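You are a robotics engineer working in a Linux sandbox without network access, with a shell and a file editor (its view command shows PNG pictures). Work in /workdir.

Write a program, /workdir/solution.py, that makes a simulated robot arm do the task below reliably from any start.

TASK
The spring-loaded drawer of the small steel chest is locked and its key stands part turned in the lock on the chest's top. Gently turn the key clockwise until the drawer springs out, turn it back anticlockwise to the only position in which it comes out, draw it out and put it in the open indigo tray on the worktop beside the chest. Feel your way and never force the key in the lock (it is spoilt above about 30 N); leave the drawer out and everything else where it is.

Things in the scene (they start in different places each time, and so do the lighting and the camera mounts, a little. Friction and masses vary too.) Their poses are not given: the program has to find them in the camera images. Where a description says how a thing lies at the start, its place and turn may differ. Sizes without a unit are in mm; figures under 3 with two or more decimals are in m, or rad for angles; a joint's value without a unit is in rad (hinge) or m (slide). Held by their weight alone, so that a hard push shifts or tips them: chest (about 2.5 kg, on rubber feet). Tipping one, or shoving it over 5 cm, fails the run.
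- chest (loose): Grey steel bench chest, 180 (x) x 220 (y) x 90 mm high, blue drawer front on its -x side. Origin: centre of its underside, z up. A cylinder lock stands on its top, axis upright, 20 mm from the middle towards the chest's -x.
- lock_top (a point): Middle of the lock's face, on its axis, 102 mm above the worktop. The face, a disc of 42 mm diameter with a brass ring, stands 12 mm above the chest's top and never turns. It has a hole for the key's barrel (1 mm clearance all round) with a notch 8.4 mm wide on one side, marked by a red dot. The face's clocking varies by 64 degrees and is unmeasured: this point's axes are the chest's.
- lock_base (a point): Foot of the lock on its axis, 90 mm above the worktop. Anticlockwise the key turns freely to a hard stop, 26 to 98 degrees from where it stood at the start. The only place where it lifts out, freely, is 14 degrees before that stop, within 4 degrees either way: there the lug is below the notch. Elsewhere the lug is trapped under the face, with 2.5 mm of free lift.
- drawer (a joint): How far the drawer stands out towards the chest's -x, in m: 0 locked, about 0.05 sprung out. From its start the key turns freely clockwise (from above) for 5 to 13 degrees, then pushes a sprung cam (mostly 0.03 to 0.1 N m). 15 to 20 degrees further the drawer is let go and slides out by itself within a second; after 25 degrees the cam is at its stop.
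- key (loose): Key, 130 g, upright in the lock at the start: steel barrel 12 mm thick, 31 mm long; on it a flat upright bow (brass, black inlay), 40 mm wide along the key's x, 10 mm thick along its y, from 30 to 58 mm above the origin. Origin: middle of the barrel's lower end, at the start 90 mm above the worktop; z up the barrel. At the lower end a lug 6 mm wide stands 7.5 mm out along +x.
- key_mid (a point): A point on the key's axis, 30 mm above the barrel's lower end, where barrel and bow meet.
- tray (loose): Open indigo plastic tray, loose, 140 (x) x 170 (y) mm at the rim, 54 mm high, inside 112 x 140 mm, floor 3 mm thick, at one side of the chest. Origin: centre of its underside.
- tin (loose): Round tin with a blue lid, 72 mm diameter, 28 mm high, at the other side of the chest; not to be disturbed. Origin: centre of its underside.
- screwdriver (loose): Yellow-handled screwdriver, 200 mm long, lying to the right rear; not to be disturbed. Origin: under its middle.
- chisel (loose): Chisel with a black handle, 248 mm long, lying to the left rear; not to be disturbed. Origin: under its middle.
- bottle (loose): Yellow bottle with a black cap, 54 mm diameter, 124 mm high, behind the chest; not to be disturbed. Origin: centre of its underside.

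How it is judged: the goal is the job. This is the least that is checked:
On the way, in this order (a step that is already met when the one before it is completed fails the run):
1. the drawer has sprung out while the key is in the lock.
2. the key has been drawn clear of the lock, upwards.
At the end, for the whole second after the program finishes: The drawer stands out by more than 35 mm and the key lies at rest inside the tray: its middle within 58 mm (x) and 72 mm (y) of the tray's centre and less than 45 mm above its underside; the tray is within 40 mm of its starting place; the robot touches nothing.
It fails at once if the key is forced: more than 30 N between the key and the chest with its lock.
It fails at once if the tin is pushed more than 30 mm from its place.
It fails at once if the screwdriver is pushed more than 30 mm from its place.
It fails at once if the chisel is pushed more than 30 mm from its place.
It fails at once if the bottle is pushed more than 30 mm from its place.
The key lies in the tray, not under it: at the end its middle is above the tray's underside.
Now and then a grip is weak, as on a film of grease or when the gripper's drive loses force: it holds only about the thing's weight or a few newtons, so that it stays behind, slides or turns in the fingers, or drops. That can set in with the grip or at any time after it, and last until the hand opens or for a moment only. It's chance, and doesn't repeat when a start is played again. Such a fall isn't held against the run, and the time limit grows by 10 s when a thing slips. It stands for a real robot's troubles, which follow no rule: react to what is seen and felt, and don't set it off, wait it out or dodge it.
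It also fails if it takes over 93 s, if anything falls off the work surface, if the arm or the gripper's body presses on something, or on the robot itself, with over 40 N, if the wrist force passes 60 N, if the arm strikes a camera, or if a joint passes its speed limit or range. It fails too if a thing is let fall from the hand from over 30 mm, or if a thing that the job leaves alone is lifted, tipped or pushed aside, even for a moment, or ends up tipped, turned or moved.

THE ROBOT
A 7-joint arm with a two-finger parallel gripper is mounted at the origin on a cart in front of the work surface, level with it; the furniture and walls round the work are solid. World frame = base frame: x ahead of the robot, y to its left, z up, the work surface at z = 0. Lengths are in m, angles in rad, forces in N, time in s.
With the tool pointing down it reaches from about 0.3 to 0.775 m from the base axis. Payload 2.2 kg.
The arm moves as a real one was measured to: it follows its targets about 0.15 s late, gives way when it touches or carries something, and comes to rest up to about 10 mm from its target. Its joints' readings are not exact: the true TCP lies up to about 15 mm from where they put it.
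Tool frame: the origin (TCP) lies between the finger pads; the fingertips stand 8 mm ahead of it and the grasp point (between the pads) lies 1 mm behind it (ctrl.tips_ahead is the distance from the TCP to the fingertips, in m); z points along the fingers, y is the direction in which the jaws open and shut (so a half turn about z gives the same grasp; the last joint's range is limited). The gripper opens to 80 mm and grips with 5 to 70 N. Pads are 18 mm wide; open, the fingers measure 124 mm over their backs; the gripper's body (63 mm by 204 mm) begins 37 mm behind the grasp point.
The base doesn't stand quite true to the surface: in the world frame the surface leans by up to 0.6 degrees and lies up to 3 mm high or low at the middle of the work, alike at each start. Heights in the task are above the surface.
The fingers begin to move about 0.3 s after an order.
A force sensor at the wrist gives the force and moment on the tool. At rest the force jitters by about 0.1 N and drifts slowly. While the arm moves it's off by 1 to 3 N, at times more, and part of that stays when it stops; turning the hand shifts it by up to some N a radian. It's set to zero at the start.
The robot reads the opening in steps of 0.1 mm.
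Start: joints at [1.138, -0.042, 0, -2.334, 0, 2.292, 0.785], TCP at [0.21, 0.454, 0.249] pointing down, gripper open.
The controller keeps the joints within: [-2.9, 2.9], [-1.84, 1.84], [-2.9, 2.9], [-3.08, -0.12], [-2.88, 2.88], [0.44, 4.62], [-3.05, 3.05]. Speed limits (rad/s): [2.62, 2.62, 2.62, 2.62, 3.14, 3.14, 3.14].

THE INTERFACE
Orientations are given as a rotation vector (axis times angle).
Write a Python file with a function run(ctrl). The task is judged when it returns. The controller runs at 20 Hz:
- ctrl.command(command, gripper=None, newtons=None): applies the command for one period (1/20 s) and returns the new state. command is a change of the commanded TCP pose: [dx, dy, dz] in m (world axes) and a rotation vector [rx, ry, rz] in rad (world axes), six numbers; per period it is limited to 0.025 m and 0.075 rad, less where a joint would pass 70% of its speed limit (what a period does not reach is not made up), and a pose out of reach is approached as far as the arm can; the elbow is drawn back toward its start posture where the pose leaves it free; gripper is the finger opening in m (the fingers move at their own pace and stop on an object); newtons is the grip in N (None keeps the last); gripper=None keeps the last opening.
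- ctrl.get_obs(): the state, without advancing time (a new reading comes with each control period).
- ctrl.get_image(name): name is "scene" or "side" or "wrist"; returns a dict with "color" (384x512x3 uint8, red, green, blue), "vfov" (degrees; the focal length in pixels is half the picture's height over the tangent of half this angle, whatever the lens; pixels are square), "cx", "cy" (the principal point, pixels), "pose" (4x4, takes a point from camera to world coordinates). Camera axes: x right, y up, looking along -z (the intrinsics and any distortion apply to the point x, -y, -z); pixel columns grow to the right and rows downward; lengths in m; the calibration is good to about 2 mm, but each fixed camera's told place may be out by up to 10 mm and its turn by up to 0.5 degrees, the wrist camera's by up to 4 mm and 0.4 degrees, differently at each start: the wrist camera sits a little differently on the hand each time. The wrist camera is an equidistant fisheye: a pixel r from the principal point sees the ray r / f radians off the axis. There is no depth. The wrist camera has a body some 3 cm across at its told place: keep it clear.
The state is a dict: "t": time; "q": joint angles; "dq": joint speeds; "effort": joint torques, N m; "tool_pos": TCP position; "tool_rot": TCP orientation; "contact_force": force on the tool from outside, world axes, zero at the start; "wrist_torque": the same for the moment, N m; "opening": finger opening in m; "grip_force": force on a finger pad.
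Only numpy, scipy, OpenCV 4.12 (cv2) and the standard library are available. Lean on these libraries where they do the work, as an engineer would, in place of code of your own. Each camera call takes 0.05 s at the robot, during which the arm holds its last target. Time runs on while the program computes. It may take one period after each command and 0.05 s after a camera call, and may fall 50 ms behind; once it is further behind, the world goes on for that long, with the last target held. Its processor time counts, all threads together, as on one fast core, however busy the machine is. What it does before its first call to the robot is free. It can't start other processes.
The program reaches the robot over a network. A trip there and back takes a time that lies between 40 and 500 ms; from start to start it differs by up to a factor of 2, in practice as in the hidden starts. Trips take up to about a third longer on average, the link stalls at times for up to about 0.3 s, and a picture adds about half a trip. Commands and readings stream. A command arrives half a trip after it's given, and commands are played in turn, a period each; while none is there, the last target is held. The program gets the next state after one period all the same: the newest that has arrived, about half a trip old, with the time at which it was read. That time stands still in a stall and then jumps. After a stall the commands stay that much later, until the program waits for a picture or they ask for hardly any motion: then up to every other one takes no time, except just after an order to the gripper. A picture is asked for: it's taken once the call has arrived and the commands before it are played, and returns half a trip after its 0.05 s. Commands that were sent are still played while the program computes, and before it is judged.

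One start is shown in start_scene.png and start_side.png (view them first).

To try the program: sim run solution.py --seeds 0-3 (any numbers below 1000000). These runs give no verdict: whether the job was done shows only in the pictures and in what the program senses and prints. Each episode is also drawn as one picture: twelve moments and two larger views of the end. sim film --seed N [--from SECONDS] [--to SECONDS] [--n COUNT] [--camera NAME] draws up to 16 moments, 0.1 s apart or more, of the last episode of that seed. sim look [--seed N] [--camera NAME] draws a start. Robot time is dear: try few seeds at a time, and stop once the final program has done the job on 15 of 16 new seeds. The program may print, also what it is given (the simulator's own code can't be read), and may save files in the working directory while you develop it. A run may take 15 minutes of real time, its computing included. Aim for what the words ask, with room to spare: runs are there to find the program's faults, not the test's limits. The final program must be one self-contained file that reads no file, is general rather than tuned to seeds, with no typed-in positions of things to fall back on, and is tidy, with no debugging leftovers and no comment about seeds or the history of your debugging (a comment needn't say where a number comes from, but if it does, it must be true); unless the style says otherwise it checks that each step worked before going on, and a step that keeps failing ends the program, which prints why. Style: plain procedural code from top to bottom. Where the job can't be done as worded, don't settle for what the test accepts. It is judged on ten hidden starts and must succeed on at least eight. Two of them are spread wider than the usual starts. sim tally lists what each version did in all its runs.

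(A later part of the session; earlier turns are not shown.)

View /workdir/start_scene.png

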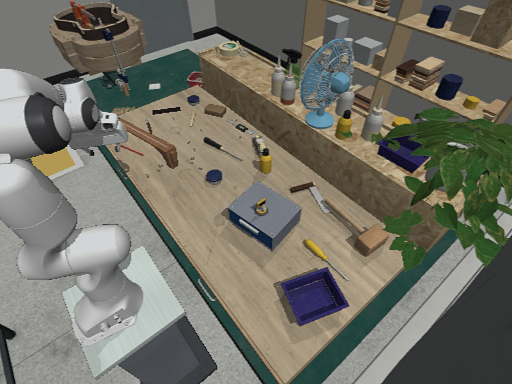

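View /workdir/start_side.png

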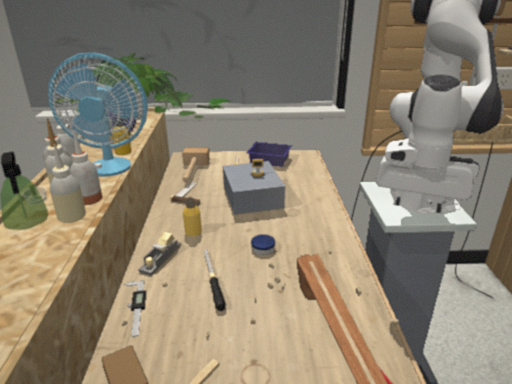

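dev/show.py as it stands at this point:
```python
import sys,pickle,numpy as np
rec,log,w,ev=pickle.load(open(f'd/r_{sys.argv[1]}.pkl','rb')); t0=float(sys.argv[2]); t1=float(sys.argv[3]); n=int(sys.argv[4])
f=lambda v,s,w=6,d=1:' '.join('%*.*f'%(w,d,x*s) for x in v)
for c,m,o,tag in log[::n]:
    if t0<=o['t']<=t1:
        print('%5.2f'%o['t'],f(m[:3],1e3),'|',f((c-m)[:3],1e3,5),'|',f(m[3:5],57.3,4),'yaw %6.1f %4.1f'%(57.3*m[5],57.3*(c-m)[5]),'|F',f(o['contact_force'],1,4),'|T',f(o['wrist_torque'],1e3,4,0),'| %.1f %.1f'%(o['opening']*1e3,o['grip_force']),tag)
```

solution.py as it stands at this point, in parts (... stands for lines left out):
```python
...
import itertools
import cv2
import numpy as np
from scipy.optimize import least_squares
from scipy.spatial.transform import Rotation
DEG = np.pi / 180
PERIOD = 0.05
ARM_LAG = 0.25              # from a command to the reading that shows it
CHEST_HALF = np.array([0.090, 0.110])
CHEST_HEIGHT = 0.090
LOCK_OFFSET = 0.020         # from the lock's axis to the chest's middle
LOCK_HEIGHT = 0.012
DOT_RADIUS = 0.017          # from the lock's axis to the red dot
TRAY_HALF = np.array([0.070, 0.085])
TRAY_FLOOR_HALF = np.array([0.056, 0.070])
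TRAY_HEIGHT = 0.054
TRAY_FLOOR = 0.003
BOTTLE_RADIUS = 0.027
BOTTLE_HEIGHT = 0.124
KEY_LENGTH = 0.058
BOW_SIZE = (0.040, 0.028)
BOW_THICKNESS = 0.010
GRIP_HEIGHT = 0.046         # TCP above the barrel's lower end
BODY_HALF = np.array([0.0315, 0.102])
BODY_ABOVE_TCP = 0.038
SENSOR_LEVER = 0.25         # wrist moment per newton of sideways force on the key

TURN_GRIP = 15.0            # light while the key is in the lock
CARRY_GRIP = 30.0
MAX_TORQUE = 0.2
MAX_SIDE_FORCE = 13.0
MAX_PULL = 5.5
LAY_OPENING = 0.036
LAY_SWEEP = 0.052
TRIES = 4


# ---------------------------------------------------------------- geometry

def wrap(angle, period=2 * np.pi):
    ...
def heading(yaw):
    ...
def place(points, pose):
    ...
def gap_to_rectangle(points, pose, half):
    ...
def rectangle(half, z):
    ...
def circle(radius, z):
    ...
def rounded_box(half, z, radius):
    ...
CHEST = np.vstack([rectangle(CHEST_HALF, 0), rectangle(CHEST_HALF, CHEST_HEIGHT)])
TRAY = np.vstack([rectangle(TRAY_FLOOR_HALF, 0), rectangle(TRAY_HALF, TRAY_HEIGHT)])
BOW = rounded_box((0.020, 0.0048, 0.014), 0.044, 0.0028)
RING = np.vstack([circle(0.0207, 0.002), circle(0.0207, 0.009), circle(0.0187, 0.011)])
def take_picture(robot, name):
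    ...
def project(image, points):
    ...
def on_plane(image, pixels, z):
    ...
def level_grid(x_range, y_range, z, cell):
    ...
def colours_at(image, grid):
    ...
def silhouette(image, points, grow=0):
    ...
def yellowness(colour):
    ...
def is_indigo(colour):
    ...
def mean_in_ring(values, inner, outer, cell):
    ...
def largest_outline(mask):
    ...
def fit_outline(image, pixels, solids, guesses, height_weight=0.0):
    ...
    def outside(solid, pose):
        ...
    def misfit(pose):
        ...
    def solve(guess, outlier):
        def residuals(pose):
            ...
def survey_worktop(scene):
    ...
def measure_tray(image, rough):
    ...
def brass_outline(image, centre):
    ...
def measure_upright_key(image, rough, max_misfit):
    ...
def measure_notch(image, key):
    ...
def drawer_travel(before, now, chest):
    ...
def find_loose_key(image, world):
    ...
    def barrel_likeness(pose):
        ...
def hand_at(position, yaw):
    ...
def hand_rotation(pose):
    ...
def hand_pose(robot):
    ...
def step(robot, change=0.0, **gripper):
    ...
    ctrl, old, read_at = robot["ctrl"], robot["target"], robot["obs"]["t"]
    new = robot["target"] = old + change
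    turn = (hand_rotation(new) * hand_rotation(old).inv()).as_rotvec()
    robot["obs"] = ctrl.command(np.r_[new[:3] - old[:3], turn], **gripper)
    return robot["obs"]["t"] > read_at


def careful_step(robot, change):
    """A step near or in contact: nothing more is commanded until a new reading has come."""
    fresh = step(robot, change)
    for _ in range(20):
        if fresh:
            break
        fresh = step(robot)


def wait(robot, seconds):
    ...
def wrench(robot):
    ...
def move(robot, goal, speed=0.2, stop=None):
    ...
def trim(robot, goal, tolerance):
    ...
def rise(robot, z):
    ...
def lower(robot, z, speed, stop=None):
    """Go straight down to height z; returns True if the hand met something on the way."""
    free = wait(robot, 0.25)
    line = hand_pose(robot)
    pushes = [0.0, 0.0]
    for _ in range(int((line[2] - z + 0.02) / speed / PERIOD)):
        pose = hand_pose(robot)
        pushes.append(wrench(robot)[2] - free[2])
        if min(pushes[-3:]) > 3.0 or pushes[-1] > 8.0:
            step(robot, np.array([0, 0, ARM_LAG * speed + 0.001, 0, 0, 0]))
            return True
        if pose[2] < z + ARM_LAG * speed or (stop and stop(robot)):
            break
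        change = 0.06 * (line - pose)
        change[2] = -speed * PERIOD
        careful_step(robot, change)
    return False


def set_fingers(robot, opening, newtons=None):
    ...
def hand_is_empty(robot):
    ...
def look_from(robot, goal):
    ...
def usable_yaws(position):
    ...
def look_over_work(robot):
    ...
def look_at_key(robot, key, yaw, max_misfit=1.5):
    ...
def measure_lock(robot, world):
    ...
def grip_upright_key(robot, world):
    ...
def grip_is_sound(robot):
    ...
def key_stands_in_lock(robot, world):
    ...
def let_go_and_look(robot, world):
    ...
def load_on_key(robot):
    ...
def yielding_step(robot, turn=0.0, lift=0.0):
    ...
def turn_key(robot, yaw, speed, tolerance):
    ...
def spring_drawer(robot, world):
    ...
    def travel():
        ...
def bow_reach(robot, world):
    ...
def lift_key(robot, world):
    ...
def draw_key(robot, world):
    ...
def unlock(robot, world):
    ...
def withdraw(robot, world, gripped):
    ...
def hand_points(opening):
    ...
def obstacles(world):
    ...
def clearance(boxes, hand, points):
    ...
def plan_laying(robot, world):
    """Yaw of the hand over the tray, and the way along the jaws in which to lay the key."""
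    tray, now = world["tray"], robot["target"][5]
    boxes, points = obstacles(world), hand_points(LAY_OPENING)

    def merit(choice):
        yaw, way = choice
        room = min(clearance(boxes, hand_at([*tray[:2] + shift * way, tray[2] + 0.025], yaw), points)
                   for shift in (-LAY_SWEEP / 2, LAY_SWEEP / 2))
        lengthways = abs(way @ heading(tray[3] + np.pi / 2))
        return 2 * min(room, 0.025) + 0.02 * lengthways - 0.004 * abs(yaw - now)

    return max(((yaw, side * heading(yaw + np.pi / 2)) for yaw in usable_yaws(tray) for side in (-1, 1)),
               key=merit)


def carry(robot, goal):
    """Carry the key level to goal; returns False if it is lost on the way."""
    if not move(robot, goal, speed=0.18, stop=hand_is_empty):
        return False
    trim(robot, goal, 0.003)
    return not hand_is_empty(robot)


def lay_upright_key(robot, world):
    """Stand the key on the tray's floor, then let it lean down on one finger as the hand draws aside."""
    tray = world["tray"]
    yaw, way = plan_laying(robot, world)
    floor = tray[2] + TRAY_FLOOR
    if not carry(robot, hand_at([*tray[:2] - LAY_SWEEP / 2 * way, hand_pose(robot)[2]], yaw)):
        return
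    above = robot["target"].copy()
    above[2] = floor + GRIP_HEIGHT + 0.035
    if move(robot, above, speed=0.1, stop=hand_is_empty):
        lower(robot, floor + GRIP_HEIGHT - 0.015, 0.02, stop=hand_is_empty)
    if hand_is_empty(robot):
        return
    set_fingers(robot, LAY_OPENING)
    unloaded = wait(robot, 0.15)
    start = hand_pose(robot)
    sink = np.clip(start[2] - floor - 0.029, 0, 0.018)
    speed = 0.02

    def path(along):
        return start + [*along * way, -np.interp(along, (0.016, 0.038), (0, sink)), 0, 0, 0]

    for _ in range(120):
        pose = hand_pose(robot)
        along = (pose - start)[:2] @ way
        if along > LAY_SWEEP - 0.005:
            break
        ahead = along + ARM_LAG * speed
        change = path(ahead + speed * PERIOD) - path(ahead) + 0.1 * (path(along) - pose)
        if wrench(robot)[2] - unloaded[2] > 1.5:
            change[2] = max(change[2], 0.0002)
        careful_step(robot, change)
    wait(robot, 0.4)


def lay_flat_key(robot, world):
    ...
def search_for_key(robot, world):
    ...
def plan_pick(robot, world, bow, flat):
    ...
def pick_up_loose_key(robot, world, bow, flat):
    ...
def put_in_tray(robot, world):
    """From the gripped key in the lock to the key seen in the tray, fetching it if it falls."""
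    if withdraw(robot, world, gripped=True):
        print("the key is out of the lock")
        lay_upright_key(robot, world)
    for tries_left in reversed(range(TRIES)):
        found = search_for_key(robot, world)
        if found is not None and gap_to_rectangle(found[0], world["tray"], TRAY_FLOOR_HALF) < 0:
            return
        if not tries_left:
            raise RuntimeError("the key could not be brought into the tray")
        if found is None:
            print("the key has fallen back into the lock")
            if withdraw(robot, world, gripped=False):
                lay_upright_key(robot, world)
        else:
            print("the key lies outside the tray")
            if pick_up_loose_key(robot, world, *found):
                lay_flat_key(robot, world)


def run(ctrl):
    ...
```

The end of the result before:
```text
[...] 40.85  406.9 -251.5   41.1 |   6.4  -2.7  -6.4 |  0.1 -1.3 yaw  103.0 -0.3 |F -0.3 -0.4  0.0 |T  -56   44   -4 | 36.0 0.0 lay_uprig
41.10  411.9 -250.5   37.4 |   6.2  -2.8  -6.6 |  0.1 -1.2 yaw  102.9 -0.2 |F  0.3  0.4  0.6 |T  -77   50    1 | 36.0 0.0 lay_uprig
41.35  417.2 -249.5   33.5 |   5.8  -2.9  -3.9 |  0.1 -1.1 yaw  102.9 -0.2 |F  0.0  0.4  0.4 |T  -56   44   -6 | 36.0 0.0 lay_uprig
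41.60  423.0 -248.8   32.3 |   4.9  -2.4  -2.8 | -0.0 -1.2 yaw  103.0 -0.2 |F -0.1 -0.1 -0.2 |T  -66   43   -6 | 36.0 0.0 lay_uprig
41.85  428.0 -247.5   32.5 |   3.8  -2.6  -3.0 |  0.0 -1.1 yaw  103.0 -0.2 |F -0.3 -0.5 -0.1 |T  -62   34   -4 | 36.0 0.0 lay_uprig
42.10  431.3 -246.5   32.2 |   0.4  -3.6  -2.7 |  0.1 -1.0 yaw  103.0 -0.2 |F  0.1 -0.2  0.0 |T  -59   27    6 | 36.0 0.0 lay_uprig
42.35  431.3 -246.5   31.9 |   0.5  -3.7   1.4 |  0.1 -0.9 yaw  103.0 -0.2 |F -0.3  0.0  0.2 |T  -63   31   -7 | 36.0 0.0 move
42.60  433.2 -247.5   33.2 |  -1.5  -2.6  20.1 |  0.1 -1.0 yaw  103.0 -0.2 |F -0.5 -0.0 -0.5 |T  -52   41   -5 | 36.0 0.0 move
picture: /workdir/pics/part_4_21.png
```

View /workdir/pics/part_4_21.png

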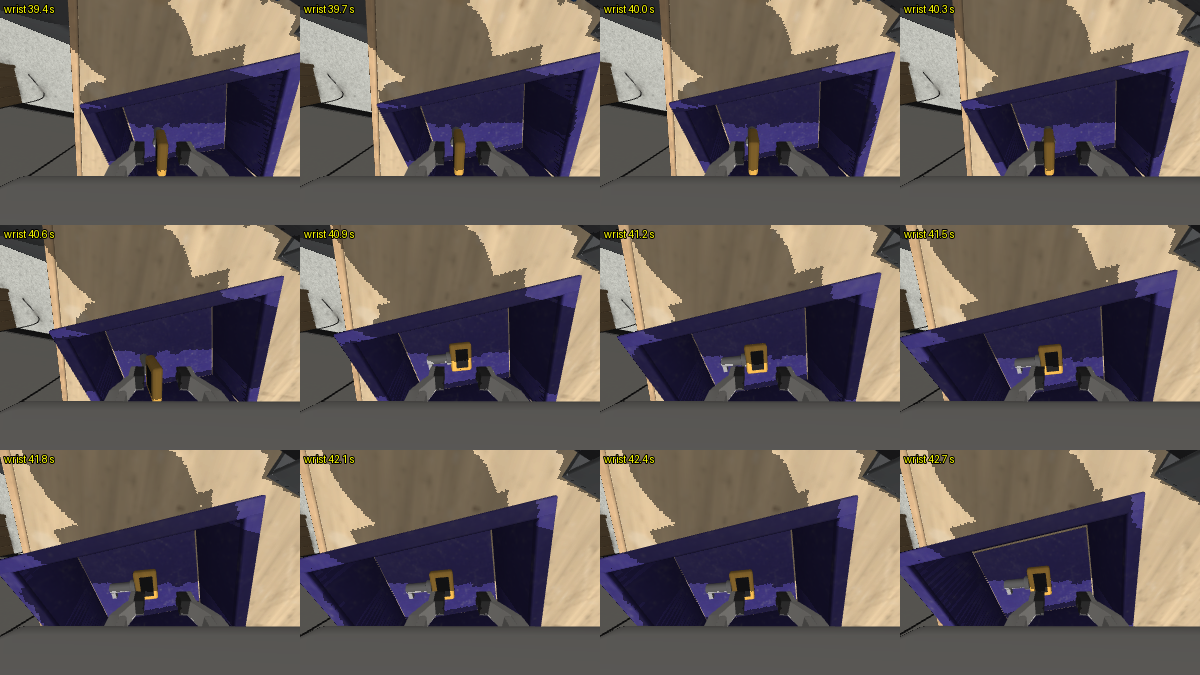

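```bash
cd /workdir; sed -i 's/^LAY_OPENING = 0.036/LAY_OPENING = 0.026/; s/np.interp(along, (0.016, 0.038), (0, sink))/np.interp(along, (0.019, 0.040), (0, sink))/; s/floor - 0.029, 0, 0.018)/floor - 0.029, 0, 0.017)/' solution.py; sim run dev/harness.py --seeds 6,17,23 | cut -c1-160 | tee /tmp/o | grep -v -e notch -e 'cw '; for f in $(grep -o 'r_[0-9]*' /tmp/o | cut -c3-); do t=$(python3 -c "
import pickle;ev=pickle.load(open('d/r_$f.pkl','rb'))[3];print([e[0] for e in ev if e[1]=='lay_upright_key'][0])"); echo $f $t; python3 dev/show.py $f $(python3 -c "print($t-2.9,$t)") 3 | cut -c1-140; done
```

```text
seed 6: ran (46.88 s, 0.33 s of it while the program computed)
  peaks (forces smoothed over 0.04 s; joint_speed as a share of its limit): {'wrist_N': 5.02, 'joint_speed': 0.33}
  printed:
       12.0 grip_upright_key -> True
       23.1 spring_drawer -> True
    the drawer is out
       32.7 lift_key -> out
    the key is out of the lock
       35.4 carry -> True
       42.7 lay_upright_key -> None
       45.4 find_loose_key -> (array([0.5755, 0.1461, 0.0015, 2.6377]), True)
    done: the key lies in the tray
      d/r_5273.pkl
seed 17: ran (44.59 s, 0.24 s of it while the program computed)
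  peaks (forces smoothed over 0.04 s; joint_speed as a share of its limit): {'wrist_N': 5.94, 'joint_speed': 0.41}
  printed:
       14.1 grip_upright_key -> True
       23.1 spring_drawer -> True
    the drawer is out
       30.0 lift_key -> out
    the key is out of the lock
       33.0 carry -> True
       40.5 lay_upright_key -> None
       43.2 find_loose_key -> (array([ 0.4896, -0.3785,  0.001 ,  3.107 ]), True)
    done: the key lies in the tray
      d/r_5203.pkl
seed 23: ran (44.93 s, 0.29 s of it while the program computed)
  peaks (forces smoothed over 0.04 s; joint_speed as a share of its limit): {'wrist_N': 5.93, 'joint_speed': 0.34}
  printed:
       11.9 grip_upright_key -> True
       22.0 spring_drawer -> True
    the drawer is out
       30.4 lift_key -> out
    the key is out of the lock
       33.7 carry -> True
       41.0 lay_upright_key -> None
       43.5 find_loose_key -> (array([0.5646, 0.2605, 0.0019, 2.4041]), True)
    done: the key lies in the tray
      d/r_2327.pkl
seed 6 drawn, picture: /workdir/pics/film_40_6.png
seed 17 drawn, picture: /workdir/pics/film_40_17.png
seed 23 drawn, picture: /workdir/pics/film_40_23.png
3 run
5273 42.7167
39.97  555.6  166.8   57.2 |   7.9  -0.3  -1.6 | -1.2  1.7 yaw   65.2 -0.6 |F -0.2  0.3 -0.1 |T   11  -20  -10 | 26.0 0.0 lay_uprig
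40.12  557.1  165.9   58.0 |   9.2  -0.6  -2.5 | -1.2  1.5 yaw   65.1 -0.5 |F  0.2  0.1  0.1 |T   19  -30   -4 | 26.0 0.0 lay_uprig
40.27  559.8  164.5   59.0 |   9.2  -0.3  -3.9 | -1.2  1.3 yaw   64.9 -0.3 |F -0.3  0.0  0.6 |T    9  -20  -14 | 26.0 0.0 lay_uprig
40.42  562.4  163.6   58.9 |   9.3  -0.6  -4.4 | -1.2  1.1 yaw   64.8 -0.0 |F -0.6 -0.1  0.3 |T   29   -3    5 | 26.0 0.1 lay_uprig
40.57  565.4  162.8   58.2 |   9.1  -1.1  -4.1 | -1.3  1.0 yaw   64.7  0.2 |F -0.1 -0.1  0.1 |T    8  -22    4 | 26.0 0.0 lay_uprig
40.72  568.7  162.0   57.3 |   8.4  -1.7  -3.5 | -1.3  0.8 yaw   64.5  0.5 |F -0.3 -0.2 -0.1 |T   13  -22   -4 | 26.0 0.0 lay_uprig
40.87  572.2  161.0   56.7 |   7.5  -2.3  -5.2 | -1.3  0.6 yaw   64.5  0.7 |F  0.4  0.2  0.3 |T   -3   -6   -3 | 26.0 0.1 lay_uprig
41.02  575.3  159.8   55.5 |   6.9  -2.8  -6.4 | -1.3  0.5 yaw   64.7  0.8 |F  0.8  0.2 -0.3 |T   -8  -58    6 | 26.0 0.1 lay_uprig
41.17  577.9  158.2   53.0 |   6.8  -2.9  -6.2 | -1.3  0.6 yaw   64.9  0.7 |F  0.2 -0.1 -0.4 |T   -4  -65    0 | 26.0 0.1 lay_uprig
41.32  580.5  156.0   50.3 |   6.8  -2.3  -5.9 | -1.3  0.9 yaw   65.0  0.6 |F -0.1  0.1 -0.4 |T    5  -20    2 | 26.0 0.0 lay_uprig
41.47  583.1  154.2   48.2 |   6.9  -1.9  -6.2 | -1.3  1.2 yaw   65.1  0.6 |F -0.2  0.0 -0.1 |T   -1  -30   -6 | 26.0 0.0 lay_uprig
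41.62  585.7  152.7   46.0 |   7.0  -1.6  -6.5 | -1.3  1.5 yaw   65.2  0.5 |F  0.1  0.4 -0.0 |T   13  -44   -1 | 26.0 0.0 lay_uprig
41.77  588.4  151.4   43.5 |   7.1  -1.5  -5.5 | -1.2  1.7 yaw   65.3  0.4 |F -0.0  0.4  0.8 |T   17  -30   11 | 26.0 0.0 lay_uprig
41.92  591.1  150.3   41.0 |   7.1  -1.5  -3.1 | -1.2  1.8 yaw   65.3  0.4 |F -0.2  0.4 -0.3 |T   12  -28   -6 | 26.0 0.0 lay_uprig
42.07  594.2  149.2   39.8 |   6.8  -1.7  -2.0 | -1.2  1.8 yaw   65.3  0.4 |F -0.5  0.0 -0.1 |T   10  -50   16 | 26.0 0.0 lay_uprig
42.22  597.1  148.1   40.2 |   6.5  -1.9  -2.2 | -1.1  1.8 yaw   65.2  0.4 |F -0.3  0.0 -0.2 |T   15  -34   -6 | 26.0 0.0 lay_uprig
42.37  599.8  146.9   40.5 |   5.7  -1.6  -2.6 | -1.1  1.8 yaw   65.2  0.4 |F  0.1  0.3  0.3 |T   11  -38    6 | 26.0 0.0 lay_uprig
42.52  602.3  145.7   40.5 |   3.2  -0.4  -2.5 | -1.1  1.7 yaw   65.2  0.4 |F  0.0  0.4 -0.4 |T    8  -48    1 | 26.0 0.0 lay_uprig
42.67  603.5  145.1   40.0 |   2.0   0.2  -2.1 | -1.1  1.8 yaw   65.2  0.4 |F  0.3  0.1 -0.2 |T   -1  -56  -12 | 26.0 0.0 lay_uprig
5203 40.5333
37.73  470.3 -369.1   51.2 |   4.9  -4.4  -3.2 |  1.2  1.5 yaw   88.5  0.4 |F -0.1  0.2  0.4 |T -112  -32    5 | 26.0 0.0 lay_uprig
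37.88  470.3 -369.1   51.2 |   7.9  -4.5  -3.2 |  1.2  1.5 yaw   88.5  0.4 |F -0.2  0.4  0.2 |T -105  -35   21 | 26.0 0.0 lay_uprig
38.03  471.6 -369.2   51.5 |   9.6  -4.6  -3.5 |  1.2  1.5 yaw   88.6  0.3 |F -0.5  0.4  0.1 |T -107  -27    6 | 26.0 0.0 lay_uprig
38.18  474.8 -369.3   51.7 |   9.5  -4.5  -3.9 |  1.1  1.2 yaw   88.7  0.2 |F -0.3  0.5  0.1 |T -105  -19   12 | 26.0 0.0 lay_uprig
38.33  477.9 -369.8   51.5 |   9.3  -4.0  -3.8 |  1.1  1.1 yaw   88.8 -0.0 |F -0.2  0.1  0.5 |T -112   13   17 | 26.0 0.1 lay_uprig
38.48  481.0 -370.5   51.1 |   9.3  -3.2  -3.5 |  1.0  0.9 yaw   88.9 -0.2 |F -0.1  0.4 -0.1 |T -102   -1   13 | 26.0 0.0 lay_uprig
38.63  484.4 -371.0   50.8 |   8.8  -2.5  -3.1 |  1.0  0.7 yaw   89.0 -0.5 |F -0.2  0.1 -0.3 |T  -88   -6   13 | 26.0 0.0 lay_uprig
38.78  488.1 -371.5   50.6 |   8.1  -1.6  -5.1 |  0.9  0.4 yaw   89.2 -0.8 |F  0.7 -0.0 -0.1 |T  -91  -67    6 | 26.0 0.1 lay_uprig
38.93  491.4 -371.7   49.3 |   7.9  -0.9  -6.2 |  0.9  0.3 yaw   89.3 -1.1 |F -0.3  0.2  0.3 |T  -98  -65   15 | 26.0 0.2 lay_uprig
39.08  494.5 -371.1   46.6 |   7.8  -1.1  -5.8 |  0.9  0.4 yaw   89.3 -1.3 |F -0.7  0.6 -0.1 |T  -97    1    8 | 26.0 0.0 lay_uprig
39.23  497.8 -370.2   44.3 |   7.5  -1.8  -5.8 |  1.1  0.6 yaw   89.1 -1.3 |F  0.5  0.7  0.5 |T -112  -17    0 | 26.0 0.0 lay_uprig
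39.38  501.0 -369.5   42.3 |   7.3  -2.6  -6.3 |  1.3  0.9 yaw   88.8 -1.2 |F  0.6  0.7  0.2 |T -111  -13   17 | 26.0 0.0 lay_uprig
39.53  504.4 -369.1   39.8 |   6.9  -3.3  -6.4 |  1.5  1.1 yaw   88.6 -1.1 |F -0.1  0.5  0.0 |T -120  -16    9 | 26.0 0.0 lay_uprig
39.68  507.5 -369.1   37.2 |   6.8  -3.8  -4.8 |  1.6  1.2 yaw   88.4 -0.9 |F -0.5  0.0  0.1 |T -130  -26   14 | 26.0 0.0 lay_uprig
39.83  510.8 -369.2   34.8 |   6.5  -4.1  -2.7 |  1.6  1.3 yaw   88.3 -0.8 |F  0.1  0.4 -0.2 |T -124  -34   15 | 26.0 0.0 lay_uprig
39.98  514.3 -369.5   34.3 |   6.0  -4.2  -2.2 |  1.6  1.3 yaw   88.3 -0.6 |F -0.0  0.7  0.1 |T -112  -25   -4 | 26.0 0.0 lay_uprig
40.13  517.5 -369.7   34.6 |   5.7  -4.3  -2.6 |  1.6  1.3 yaw   88.3 -0.6 |F -0.0  0.3  0.1 |T -122  -24   15 | 26.0 0.0 lay_uprig
40.28  520.7 -369.8   34.7 |   2.6  -4.3  -2.6 |  1.6  1.3 yaw   88.3 -0.6 |F -0.4  0.5  0.1 |T -123  -30   12 | 26.0 0.0 lay_uprig
40.42  522.6 -369.8   34.3 |   0.7  -4.3  -2.2 |  1.6  1.3 yaw   88.3 -0.6 |F -0.1  0.0  0.2 |T -114  -60   -2 | 26.0 0.0 lay_uprig
2327 40.95
38.10  548.4  286.8   58.8 |   7.3   1.4  -3.0 | -1.3  1.5 yaw   45.0 -0.1 |F  0.1 -0.2 -0.1 |T   28  -43    4 | 26.0 0.0 lay_uprig
38.25  549.5  285.6   59.0 |   8.3   0.4  -3.2 | -1.4  1.4 yaw   44.9  0.0 |F -0.3 -0.1 -0.0 |T   37  -26   -4 | 26.0 0.0 lay_uprig
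38.40  551.8  283.4   59.1 |   8.1   0.6  -3.3 | -1.5  1.3 yaw   44.6  0.3 |F -0.3 -0.2 -0.1 |T   23  -35   11 | 26.0 0.0 lay_uprig
38.55  554.0  281.6   59.0 |   8.1   0.2  -3.3 | -1.5  1.2 yaw   44.5  0.6 |F -0.0 -0.4  0.5 |T   41  -35    7 | 26.0 0.1 lay_uprig
38.70  556.1  280.2   58.9 |   8.1  -0.5  -3.3 | -1.5  1.1 yaw   44.6  0.7 |F -0.2 -0.2 -0.0 |T   58   -6   -0 | 26.0 0.1 lay_uprig
38.85  558.3  278.4   58.9 |   7.8  -1.0  -3.2 | -1.5  1.0 yaw   44.7  0.7 |F -0.3 -0.5 -0.1 |T   28  -29    3 | 26.0 0.0 lay_uprig
39.00  560.5  276.3   58.6 |   7.6  -1.3  -4.5 | -1.5  0.9 yaw   44.9  0.6 |F  0.5 -0.7  0.4 |T   39  -24    8 | 26.0 0.0 lay_uprig
39.15  562.9  273.7   58.0 |   7.1  -1.0  -6.2 | -1.4  0.9 yaw   45.0  0.6 |F  0.7 -0.3  0.1 |T   -5  -61    8 | 26.0 0.1 lay_uprig
39.30  564.7  270.9   55.5 |   7.3  -0.4  -6.1 | -1.4  1.1 yaw   45.0  0.5 |F -0.1 -0.2 -0.4 |T  -30  -87    8 | 26.0 0.2 lay_uprig
39.45  566.6  268.7   52.7 |   7.5  -0.2  -5.6 | -1.4  1.2 yaw   45.1  0.5 |F  0.2 -0.8 -0.4 |T  -34  -78   12 | 26.0 0.2 lay_uprig
39.60  568.8  266.8   50.4 |   7.5  -0.5  -5.5 | -1.3  1.3 yaw   45.1  0.4 |F  0.1  0.4  0.3 |T   22  -32    8 | 26.0 0.0 lay_uprig
39.74  570.8  265.3   48.6 |   7.6  -1.1  -6.0 | -1.3  1.3 yaw   45.1  0.4 |F  0.0 -0.0  0.4 |T   20  -28   11 | 26.0 0.0 lay_uprig
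39.90  572.9  263.2   46.4 |   7.5  -1.2  -6.0 | -1.3  1.4 yaw   45.1  0.4 |F -0.2 -0.3 -0.4 |T   25  -42    0 | 26.0 0.0 lay_uprig
40.05  574.9  261.0   44.0 |   7.6  -1.2  -4.4 | -1.3  1.5 yaw   45.1  0.4 |F -0.2 -0.2  0.4 |T   16  -43    8 | 26.0 0.0 lay_uprig
40.20  577.1  258.9   42.2 |   7.5  -1.2  -2.5 | -1.3  1.5 yaw   45.1  0.4 |F -0.1 -0.0  0.1 |T   25  -34    5 | 26.0 0.0 lay_uprig
40.35  579.7  257.0   42.1 |   6.9  -1.6  -2.5 | -1.2  1.4 yaw   45.0  0.4 |F  0.2 -0.2 -0.0 |T   26  -46    9 | 26.0 0.0 lay_uprig
40.50  582.0  255.0   42.5 |   6.6  -1.9  -3.0 | -1.2  1.3 yaw   45.0  0.4 |F -0.1 -0.1  0.3 |T   24  -31    3 | 26.0 0.0 lay_uprig
40.65  584.1  252.8   42.3 |   5.1  -0.4  -2.9 | -1.2  1.2 yaw   45.0  0.4 |F -0.0  0.1  0.1 |T   31  -38   -3 | 26.0 0.0 lay_uprig
40.80  585.8  251.2   41.9 |   3.5   1.2  -2.5 | -1.2  1.2 yaw   45.0  0.4 |F -0.0 -0.6  0.0 |T    2  -58    4 | 26.0 0.0 lay_uprig
40.95  586.0  251.1   41.7 |   3.2   1.3  -2.3 | -1.2  1.2 yaw   45.0  0.4 |F -0.1 -0.2  0.2 |T  -11  -32   -1 | 26.0 0.0 lay_uprig
```

```bash
cd /workdir; python3 - <<'E'
s=open('solution.py').read()
def rep(a,b):
    global s
    assert s.count(a)==1,(a,s.count(a)); s=s.replace(a,b)
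rep('LAY_OPENING = 0.026\nLAY_SWEEP = 0.052','LAY_OPENINGS = (0.026, 0.046)   # while the key is tipped over, and when it is down\nLAY_SWEEP = 0.042')
rep('hand_points(LAY_OPENING)','hand_points(LAY_OPENINGS[1])')
rep('tray[:2] - LAY_SWEEP / 2 * way','tray[:2] - KEY_LENGTH / 2 * way')
rep('for shift in (-LAY_SWEEP / 2, LAY_SWEEP / 2))','for shift in (-KEY_LENGTH / 2, LAY_SWEEP - KEY_LENGTH / 2))')
rep('set_fingers(robot, LAY_OPENING)','set_fingers(robot, LAY_OPENINGS[0])')
rep('(0.019, 0.040), (0, sink)','(0.015, 0.028), (0, sink)')
rep('''    speed = 0.02

''','''    speed = 0.016

''')
rep('''        careful_step(robot, change)
    wait(robot, 0.4)''','''        careful_step(robot, change, gripper=np.interp(ahead, (0.019, 0.034), LAY_OPENINGS))
    wait(robot, 0.4)''')
rep('def careful_step(robot, change):','def careful_step(robot, change, **gripper):')
rep('fresh = step(robot, change)\n','fresh = step(robot, change, **gripper)\n')
open('solution.py','w').write(s)
E
sim run dev/harness.py --seeds 24,25,26 | cut -c1-160 | tee /tmp/o | grep -v -e notch ; for f in $(grep -o 'r_[0-9]*' /tmp/o | cut -c3-); do t=$(python3 -c "
import pickle;ev=pickle.load(open('d/r_$f.pkl','rb'))[3];print([e[0] for e in ev if e[1]=='lay_upright_key'][0])"); echo $f $t; python3 dev/show.py $f $(python3 -c "print($t-2.9,$t)") 3 | cut -c1-140; done
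```

```text
seed 24: ran (45.91 s, 0.28 s of it while the program computed)
  peaks (forces smoothed over 0.04 s; joint_speed as a share of its limit): {'wrist_N': 7.71, 'joint_speed': 0.32}
  printed:
       12.5 grip_upright_key -> True
       23.1 spring_drawer -> True
    the drawer is out
       31.4 lift_key -> out
    the key is out of the lock
       34.6 carry -> True
       41.9 lay_upright_key -> None
       44.5 find_loose_key -> (array([ 0.4842,  0.2236, -0.0032,  3.5212]), True)
    done: the key lies in the tray
      cw 47.6 maxTz 0.047 travel [0, 0, 0, 0, 0, 0, 0, 0, 2, 46, 46]
      d/r_5076.pkl
seed 25: ran (39.09 s, 0.24 s of it while the program computed)
  peaks (forces smoothed over 0.04 s; joint_speed as a share of its limit): {'wrist_N': 5.91, 'joint_speed': 0.42}
  printed:
       13.2 grip_upright_key -> True
       18.9 spring_drawer -> True
    the drawer is out
       24.7 lift_key -> out
    the key is out of the lock
       27.6 carry -> True
       35.1 lay_upright_key -> None
       37.7 find_loose_key -> (array([ 0.5811, -0.286 , -0.0004,  0.8712]), True)
    done: the key lies in the tray
      cw 32.6 maxTz 0.053 travel [0, 0, 0, 46, 46]
      d/r_3366.pkl
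seed 26: ran (46.21 s, 0.3 s of it while the program computed)
  peaks (forces smoothed over 0.04 s; joint_speed as a share of its limit): {'wrist_N': 4.25, 'joint_speed': 0.34}
  printed:
       12.9 grip_upright_key -> True
       22.1 spring_drawer -> True
    the drawer is out
       31.0 lift_key -> out
    the key is out of the lock
       35.0 carry -> True
       42.2 lay_upright_key -> None
       44.8 find_loose_key -> (array([ 0.3988, -0.433 ,  0.0004,  3.208 ]), True)
    done: the key lies in the tray
      cw 45.1 maxTz 0.061 travel [0, 0, 0, 0, 0, 0, 0, 6, 46, 46]
      d/r_4766.pkl
seed 24 drawn, picture: /workdir/pics/film_43_24.png
seed 25 drawn, picture: /workdir/pics/film_43_25.png
seed 26 drawn, picture: /workdir/pics/film_43_26.png
3 run
5076 41.8667
39.06  447.5  217.7   49.9 |   4.5   2.2  -3.2 |  0.2 -0.5 yaw  111.4  0.1 |F  0.2  0.2  0.3 |T  -53   -2    1 | 26.0 0.0 lay_uprig
39.21  447.5  217.8   49.9 |   6.0   2.7  -3.2 |  0.2 -0.5 yaw  111.4  0.2 |F  0.3  0.1  0.0 |T  -49    5    7 | 26.0 0.0 lay_uprig
39.37  448.1  218.0   50.1 |   7.7   3.3  -3.4 |  0.2 -0.5 yaw  111.3  0.2 |F -0.2  0.3  0.1 |T  -56   10    4 | 26.0 0.0 lay_uprig
39.51  450.2  218.8   50.6 |   7.8   3.3  -3.9 |  0.3 -0.7 yaw  111.3  0.3 |F -0.3  0.4  0.0 |T  -55    2   15 | 26.0 0.0 lay_uprig
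39.67  452.9  219.9   50.4 |   7.4   3.1  -4.0 |  0.4 -0.8 yaw  111.2  0.4 |F  0.4  0.4 -0.4 |T  -48    8   12 | 26.0 0.0 lay_uprig
39.82  455.3  220.9   50.0 |   7.2   2.9  -3.7 |  0.5 -1.0 yaw  111.2  0.5 |F -0.6  0.0  0.0 |T  -77   91    1 | 26.0 0.1 lay_uprig
39.97  457.9  221.9   49.8 |   6.8   2.7  -3.5 |  0.5 -1.1 yaw  111.2  0.6 |F  0.0 -0.2  0.1 |T  -55   39   18 | 26.0 0.0 lay_uprig
40.12  460.8  222.9   49.6 |   6.2   2.5  -6.4 |  0.6 -1.2 yaw  111.3  0.6 |F -0.0  0.3  0.2 |T  -57   22    6 | 26.0 0.0 lay_uprig
40.27  463.5  223.9   48.3 |   5.8   2.3  -8.2 |  0.7 -1.3 yaw  111.3  0.6 |F  0.7 -0.6 -0.0 |T  -54   -4    1 | 26.0 0.1 lay_uprig
40.42  465.9  224.8   45.1 |   5.6   2.3  -8.6 |  0.6 -1.2 yaw  111.4  0.5 |F  0.4  0.4  0.4 |T  -28  -10    3 | 26.0 0.2 lay_uprig
40.57  468.4  225.7   41.5 |   5.5   2.2  -8.3 |  0.6 -1.1 yaw  111.4  0.5 |F -0.6 -0.2  4.4 |T -251  434    8 | 26.1 4.7 lay_uprig
40.72  471.2  226.7   40.9 |   4.9   1.9  -7.2 |  0.6 -1.1 yaw  111.4  0.5 |F  0.1 -0.1  3.5 |T -121  124    7 | 29.0 2.6 lay_uprig
40.87  474.1  227.7   39.6 |   4.3   1.8  -6.1 |  0.5 -1.1 yaw  111.4  0.5 |F  1.1  0.4  1.3 |T  -42  -82    9 | 32.5 0.9 lay_uprig
41.02  476.2  228.6   37.6 |   4.3   1.8  -5.9 |  0.4 -0.8 yaw  111.4  0.5 |F  0.5  1.2 -0.2 |T  -37  -15    7 | 36.2 0.1 lay_uprig
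41.17  477.6  229.3   35.1 |   5.2   2.0  -4.6 |  0.3 -0.6 yaw  111.4  0.5 |F  0.4 -0.0 -0.9 |T  -37   14   -1 | 40.2 0.0 lay_uprig
41.32  479.9  230.2   33.6 |   5.1   1.9  -3.5 |  0.2 -0.4 yaw  111.4  0.5 |F  0.7  0.3  0.1 |T  -46    4    9 | 44.2 0.0 lay_uprig
41.47  482.4  231.0   32.9 |   4.9   1.8  -2.9 |  0.2 -0.4 yaw  111.4  0.5 |F  0.6  0.4  0.3 |T  -45    1   14 | 45.9 0.0 lay_uprig
41.62  484.7  231.8   32.7 |   2.6   1.0  -2.7 |  0.2 -0.4 yaw  111.4  0.5 |F  0.4  0.2  0.1 |T  -52    1    7 | 46.0 0.0 lay_uprig
41.76  485.8  232.2   32.5 |   1.5   0.6  -2.5 |  0.2 -0.4 yaw  111.4  0.5 |F  0.3  0.3 -0.1 |T  -46   -9    4 | 46.0 0.0 lay_uprig
3366 35.0833
32.28  603.0 -274.4   52.5 |   4.1  -7.4  -2.9 |  1.4  1.6 yaw  -32.4 -0.4 |F -0.3  0.4 -0.1 |T  -52  -84    4 | 26.0 0.0 lay_uprig
32.43  602.4 -275.7   52.5 |   3.4  -8.1  -2.9 |  1.4  1.6 yaw  -32.5 -0.3 |F -0.1 -0.0  0.2 |T  -44  -82  -10 | 26.0 0.0 lay_uprig
32.58  601.2 -278.4   52.5 |   3.3  -7.4  -2.9 |  1.3  1.6 yaw  -32.7 -0.1 |F -0.2 -0.1  0.5 |T  -59  -62   -4 | 26.0 0.0 lay_uprig
32.73  600.1 -280.7   52.5 |   2.9  -7.1  -2.9 |  1.3  1.6 yaw  -32.9  0.2 |F  0.1 -0.3  0.1 |T  -46  -51   -0 | 26.0 0.0 lay_uprig
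32.88  599.3 -282.4   52.5 |   2.2  -7.2  -2.9 |  1.3  1.6 yaw  -33.0  0.5 |F  0.2  0.2  0.5 |T  -16  -83   -1 | 26.0 0.1 lay_uprig
33.03  598.3 -284.5   52.5 |   1.6  -7.0  -3.0 |  1.3  1.6 yaw  -33.1  0.8 |F -0.1  0.3 -0.2 |T  -34  -82   -4 | 26.0 0.0 lay_uprig
33.18  597.2 -286.8   52.4 |   1.1  -6.6  -6.0 |  1.3  1.7 yaw  -33.3  1.1 |F  0.1  0.3 -0.2 |T  -66  -63    1 | 26.0 0.0 lay_uprig
33.33  595.7 -288.8   51.4 |   0.9  -6.3  -8.0 |  1.3  1.8 yaw  -33.3  1.5 |F -0.2 -0.4  0.3 |T -124  -29    9 | 26.0 0.1 lay_uprig
33.48  593.9 -291.0   47.9 |   1.1  -5.9  -7.9 |  1.3  1.8 yaw  -33.2  1.6 |F  0.3 -0.2 -0.5 |T -103  -41   -8 | 26.0 0.1 lay_uprig
33.63  592.5 -292.7   43.9 |   1.0  -6.1  -7.2 |  1.4  1.8 yaw  -33.0  1.6 |F -0.1  0.4  0.2 |T  -64  -71   -1 | 26.0 0.0 lay_uprig
33.78  591.4 -294.3   40.9 |   0.6  -6.4  -7.0 |  1.4  1.7 yaw  -32.7  1.5 |F -0.0  0.4  0.6 |T  -51  -73   -1 | 27.3 0.0 lay_uprig
33.93  590.0 -296.4   38.0 |   0.6  -6.3  -5.0 |  1.4  1.7 yaw  -32.5  1.4 |F -0.1  0.1  0.2 |T  -67  -71  -10 | 30.9 0.0 lay_uprig
34.08  588.6 -298.4   35.4 |   0.6  -6.2  -2.2 |  1.4  1.6 yaw  -32.4  1.3 |F  0.0  0.7 -0.3 |T  -62  -59   -5 | 33.9 0.0 lay_uprig
34.23  587.6 -300.5   34.9 |   0.1  -6.0  -1.6 |  1.4  1.6 yaw  -32.3  1.2 |F  0.5  0.4  0.2 |T  -45  -72   -1 | 36.6 0.0 lay_uprig
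34.38  586.6 -302.6   34.9 |  -0.4  -5.8  -1.4 |  1.4  1.5 yaw  -32.3  1.1 |F -0.0  0.4  0.2 |T  -65  -50   -8 | 39.8 0.0 lay_uprig
34.53  585.4 -304.6   34.8 |  -0.8  -5.7  -1.1 |  1.4  1.5 yaw  -32.3  1.1 |F  0.2  0.2 -0.2 |T  -58  -55    0 | 43.1 0.0 lay_uprig
34.68  584.2 -306.6   34.6 |  -1.1  -5.6  -0.6 |  1.4  1.5 yaw  -32.3  1.1 |F  0.2  0.3  0.3 |T  -55  -59    5 | 45.6 0.0 lay_uprig
34.83  582.9 -308.5   34.4 |   0.2  -3.6  -0.4 |  1.4  1.6 yaw  -32.4  1.1 |F  0.1 -0.0  0.4 |T  -62  -71    5 | 45.9 0.0 lay_uprig
34.98  582.0 -309.9   34.3 |   1.1  -2.2  -0.3 |  1.4  1.6 yaw  -32.4  1.1 |F -0.1 -0.3 -0.1 |T  -69  -54   -4 | 46.0 0.0 lay_uprig
4766 42.2167
39.42  382.7 -426.7   52.4 |   2.4  -5.3  -1.0 |  1.5  0.7 yaw   94.0  0.7 |F -0.2  0.4 -0.0 |T  -90   10    7 | 26.0 0.0 lay_uprig
39.57  383.0 -426.6   52.5 |   4.5  -5.2  -1.1 |  1.5  0.6 yaw   94.0  0.7 |F -0.7  0.1 -0.4 |T -104   33   -6 | 26.0 0.0 lay_uprig
39.71  384.8 -426.3   53.2 |   5.1  -5.4  -1.8 |  1.5  0.5 yaw   94.2  0.5 |F -0.4  0.1 -0.0 |T  -91    2   10 | 26.0 0.0 lay_uprig
39.86  387.2 -426.0   54.1 |   5.1  -5.7  -3.0 |  1.4  0.4 yaw   94.3  0.3 |F -0.1  0.0 -0.5 |T  -96    5   13 | 26.0 0.0 lay_uprig
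40.02  389.4 -425.9   54.6 |   5.4  -5.7  -4.1 |  1.4  0.2 yaw   94.4  0.1 |F -0.3  0.6  0.2 |T -110   23   11 | 26.0 0.0 lay_uprig
40.16  391.4 -426.1   54.1 |   5.8  -5.5  -4.2 |  1.4  0.1 yaw   94.6 -0.2 |F -0.3 -0.0  0.0 |T  -95   56    1 | 26.0 0.1 lay_uprig
40.32  393.9 -426.5   53.2 |   5.6  -4.8  -3.9 |  1.4  0.0 yaw   94.7 -0.5 |F  0.1  0.1  0.1 |T  -87   38   -9 | 26.0 0.0 lay_uprig
40.47  396.6 -426.7   52.4 |   5.3  -4.2  -6.4 |  1.4 -0.1 yaw   94.6 -0.6 |F  0.5  0.5 -0.2 |T -104   23   11 | 26.0 0.0 lay_uprig
40.61  398.8 -426.5   50.4 |   5.5  -4.0  -7.4 |  1.4 -0.1 yaw   94.4 -0.5 |F  0.5  0.4 -0.4 |T  -24   72   25 | 26.0 0.1 lay_uprig
40.76  401.5 -425.7   46.9 |   5.1  -4.4  -6.9 |  1.5  0.0 yaw   94.3 -0.5 |F  0.1 -0.6  0.3 |T -103  -14    7 | 26.0 0.1 lay_uprig
40.92  404.4 -425.0   43.2 |   4.6  -4.8  -6.2 |  1.5  0.2 yaw   94.1 -0.4 |F  0.1 -0.7 -0.1 |T -105   15   -2 | 26.1 0.0 lay_uprig
41.06  406.7 -425.0   40.7 |   4.7  -4.8  -6.4 |  1.5  0.3 yaw   94.0 -0.3 |F  0.0  0.5  0.3 |T -108   16  -11 | 28.1 0.0 lay_uprig
41.22  409.3 -424.8   37.7 |   4.6  -4.7  -3.6 |  1.5  0.4 yaw   94.0 -0.3 |F  0.2  0.1 -0.2 |T  -99    6    3 | 32.0 0.0 lay_uprig
41.36  411.9 -425.0   36.3 |   4.3  -4.3  -2.4 |  1.4  0.4 yaw   94.0 -0.3 |F  0.3  0.2 -0.2 |T  -93    3    8 | 35.4 0.0 lay_uprig
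41.51  414.9 -425.3   36.4 |   3.7  -3.7  -2.7 |  1.3  0.3 yaw   94.0 -0.3 |F  0.4  0.5  0.0 |T -101   22   -0 | 38.6 0.0 lay_uprig
41.67  417.4 -425.1   36.3 |   3.5  -3.5  -2.9 |  1.2  0.3 yaw   94.0 -0.3 |F -0.1  0.3  0.1 |T -106   16    6 | 42.2 0.0 lay_uprig
41.82  419.8 -424.6   36.0 |   3.6  -3.6  -2.8 |  1.3  0.4 yaw   94.0 -0.3 |F  0.1 -0.1 -0.4 |T  -84   18   -8 | 45.5 0.0 lay_uprig
41.97  422.1 -424.3   35.7 |   1.3  -3.9  -2.6 |  1.3  0.5 yaw   94.0 -0.3 |F  0.3  0.1 -0.3 |T -105   -1    8 | 45.9 0.0 lay_uprig
42.12  423.1 -424.3   35.4 |   0.2  -3.9  -2.2 |  1.4  0.6 yaw   94.0 -0.3 |F -0.3  0.0 -0.1 |T  -96    9   -8 | 46.0 0.0 lay_uprig
```

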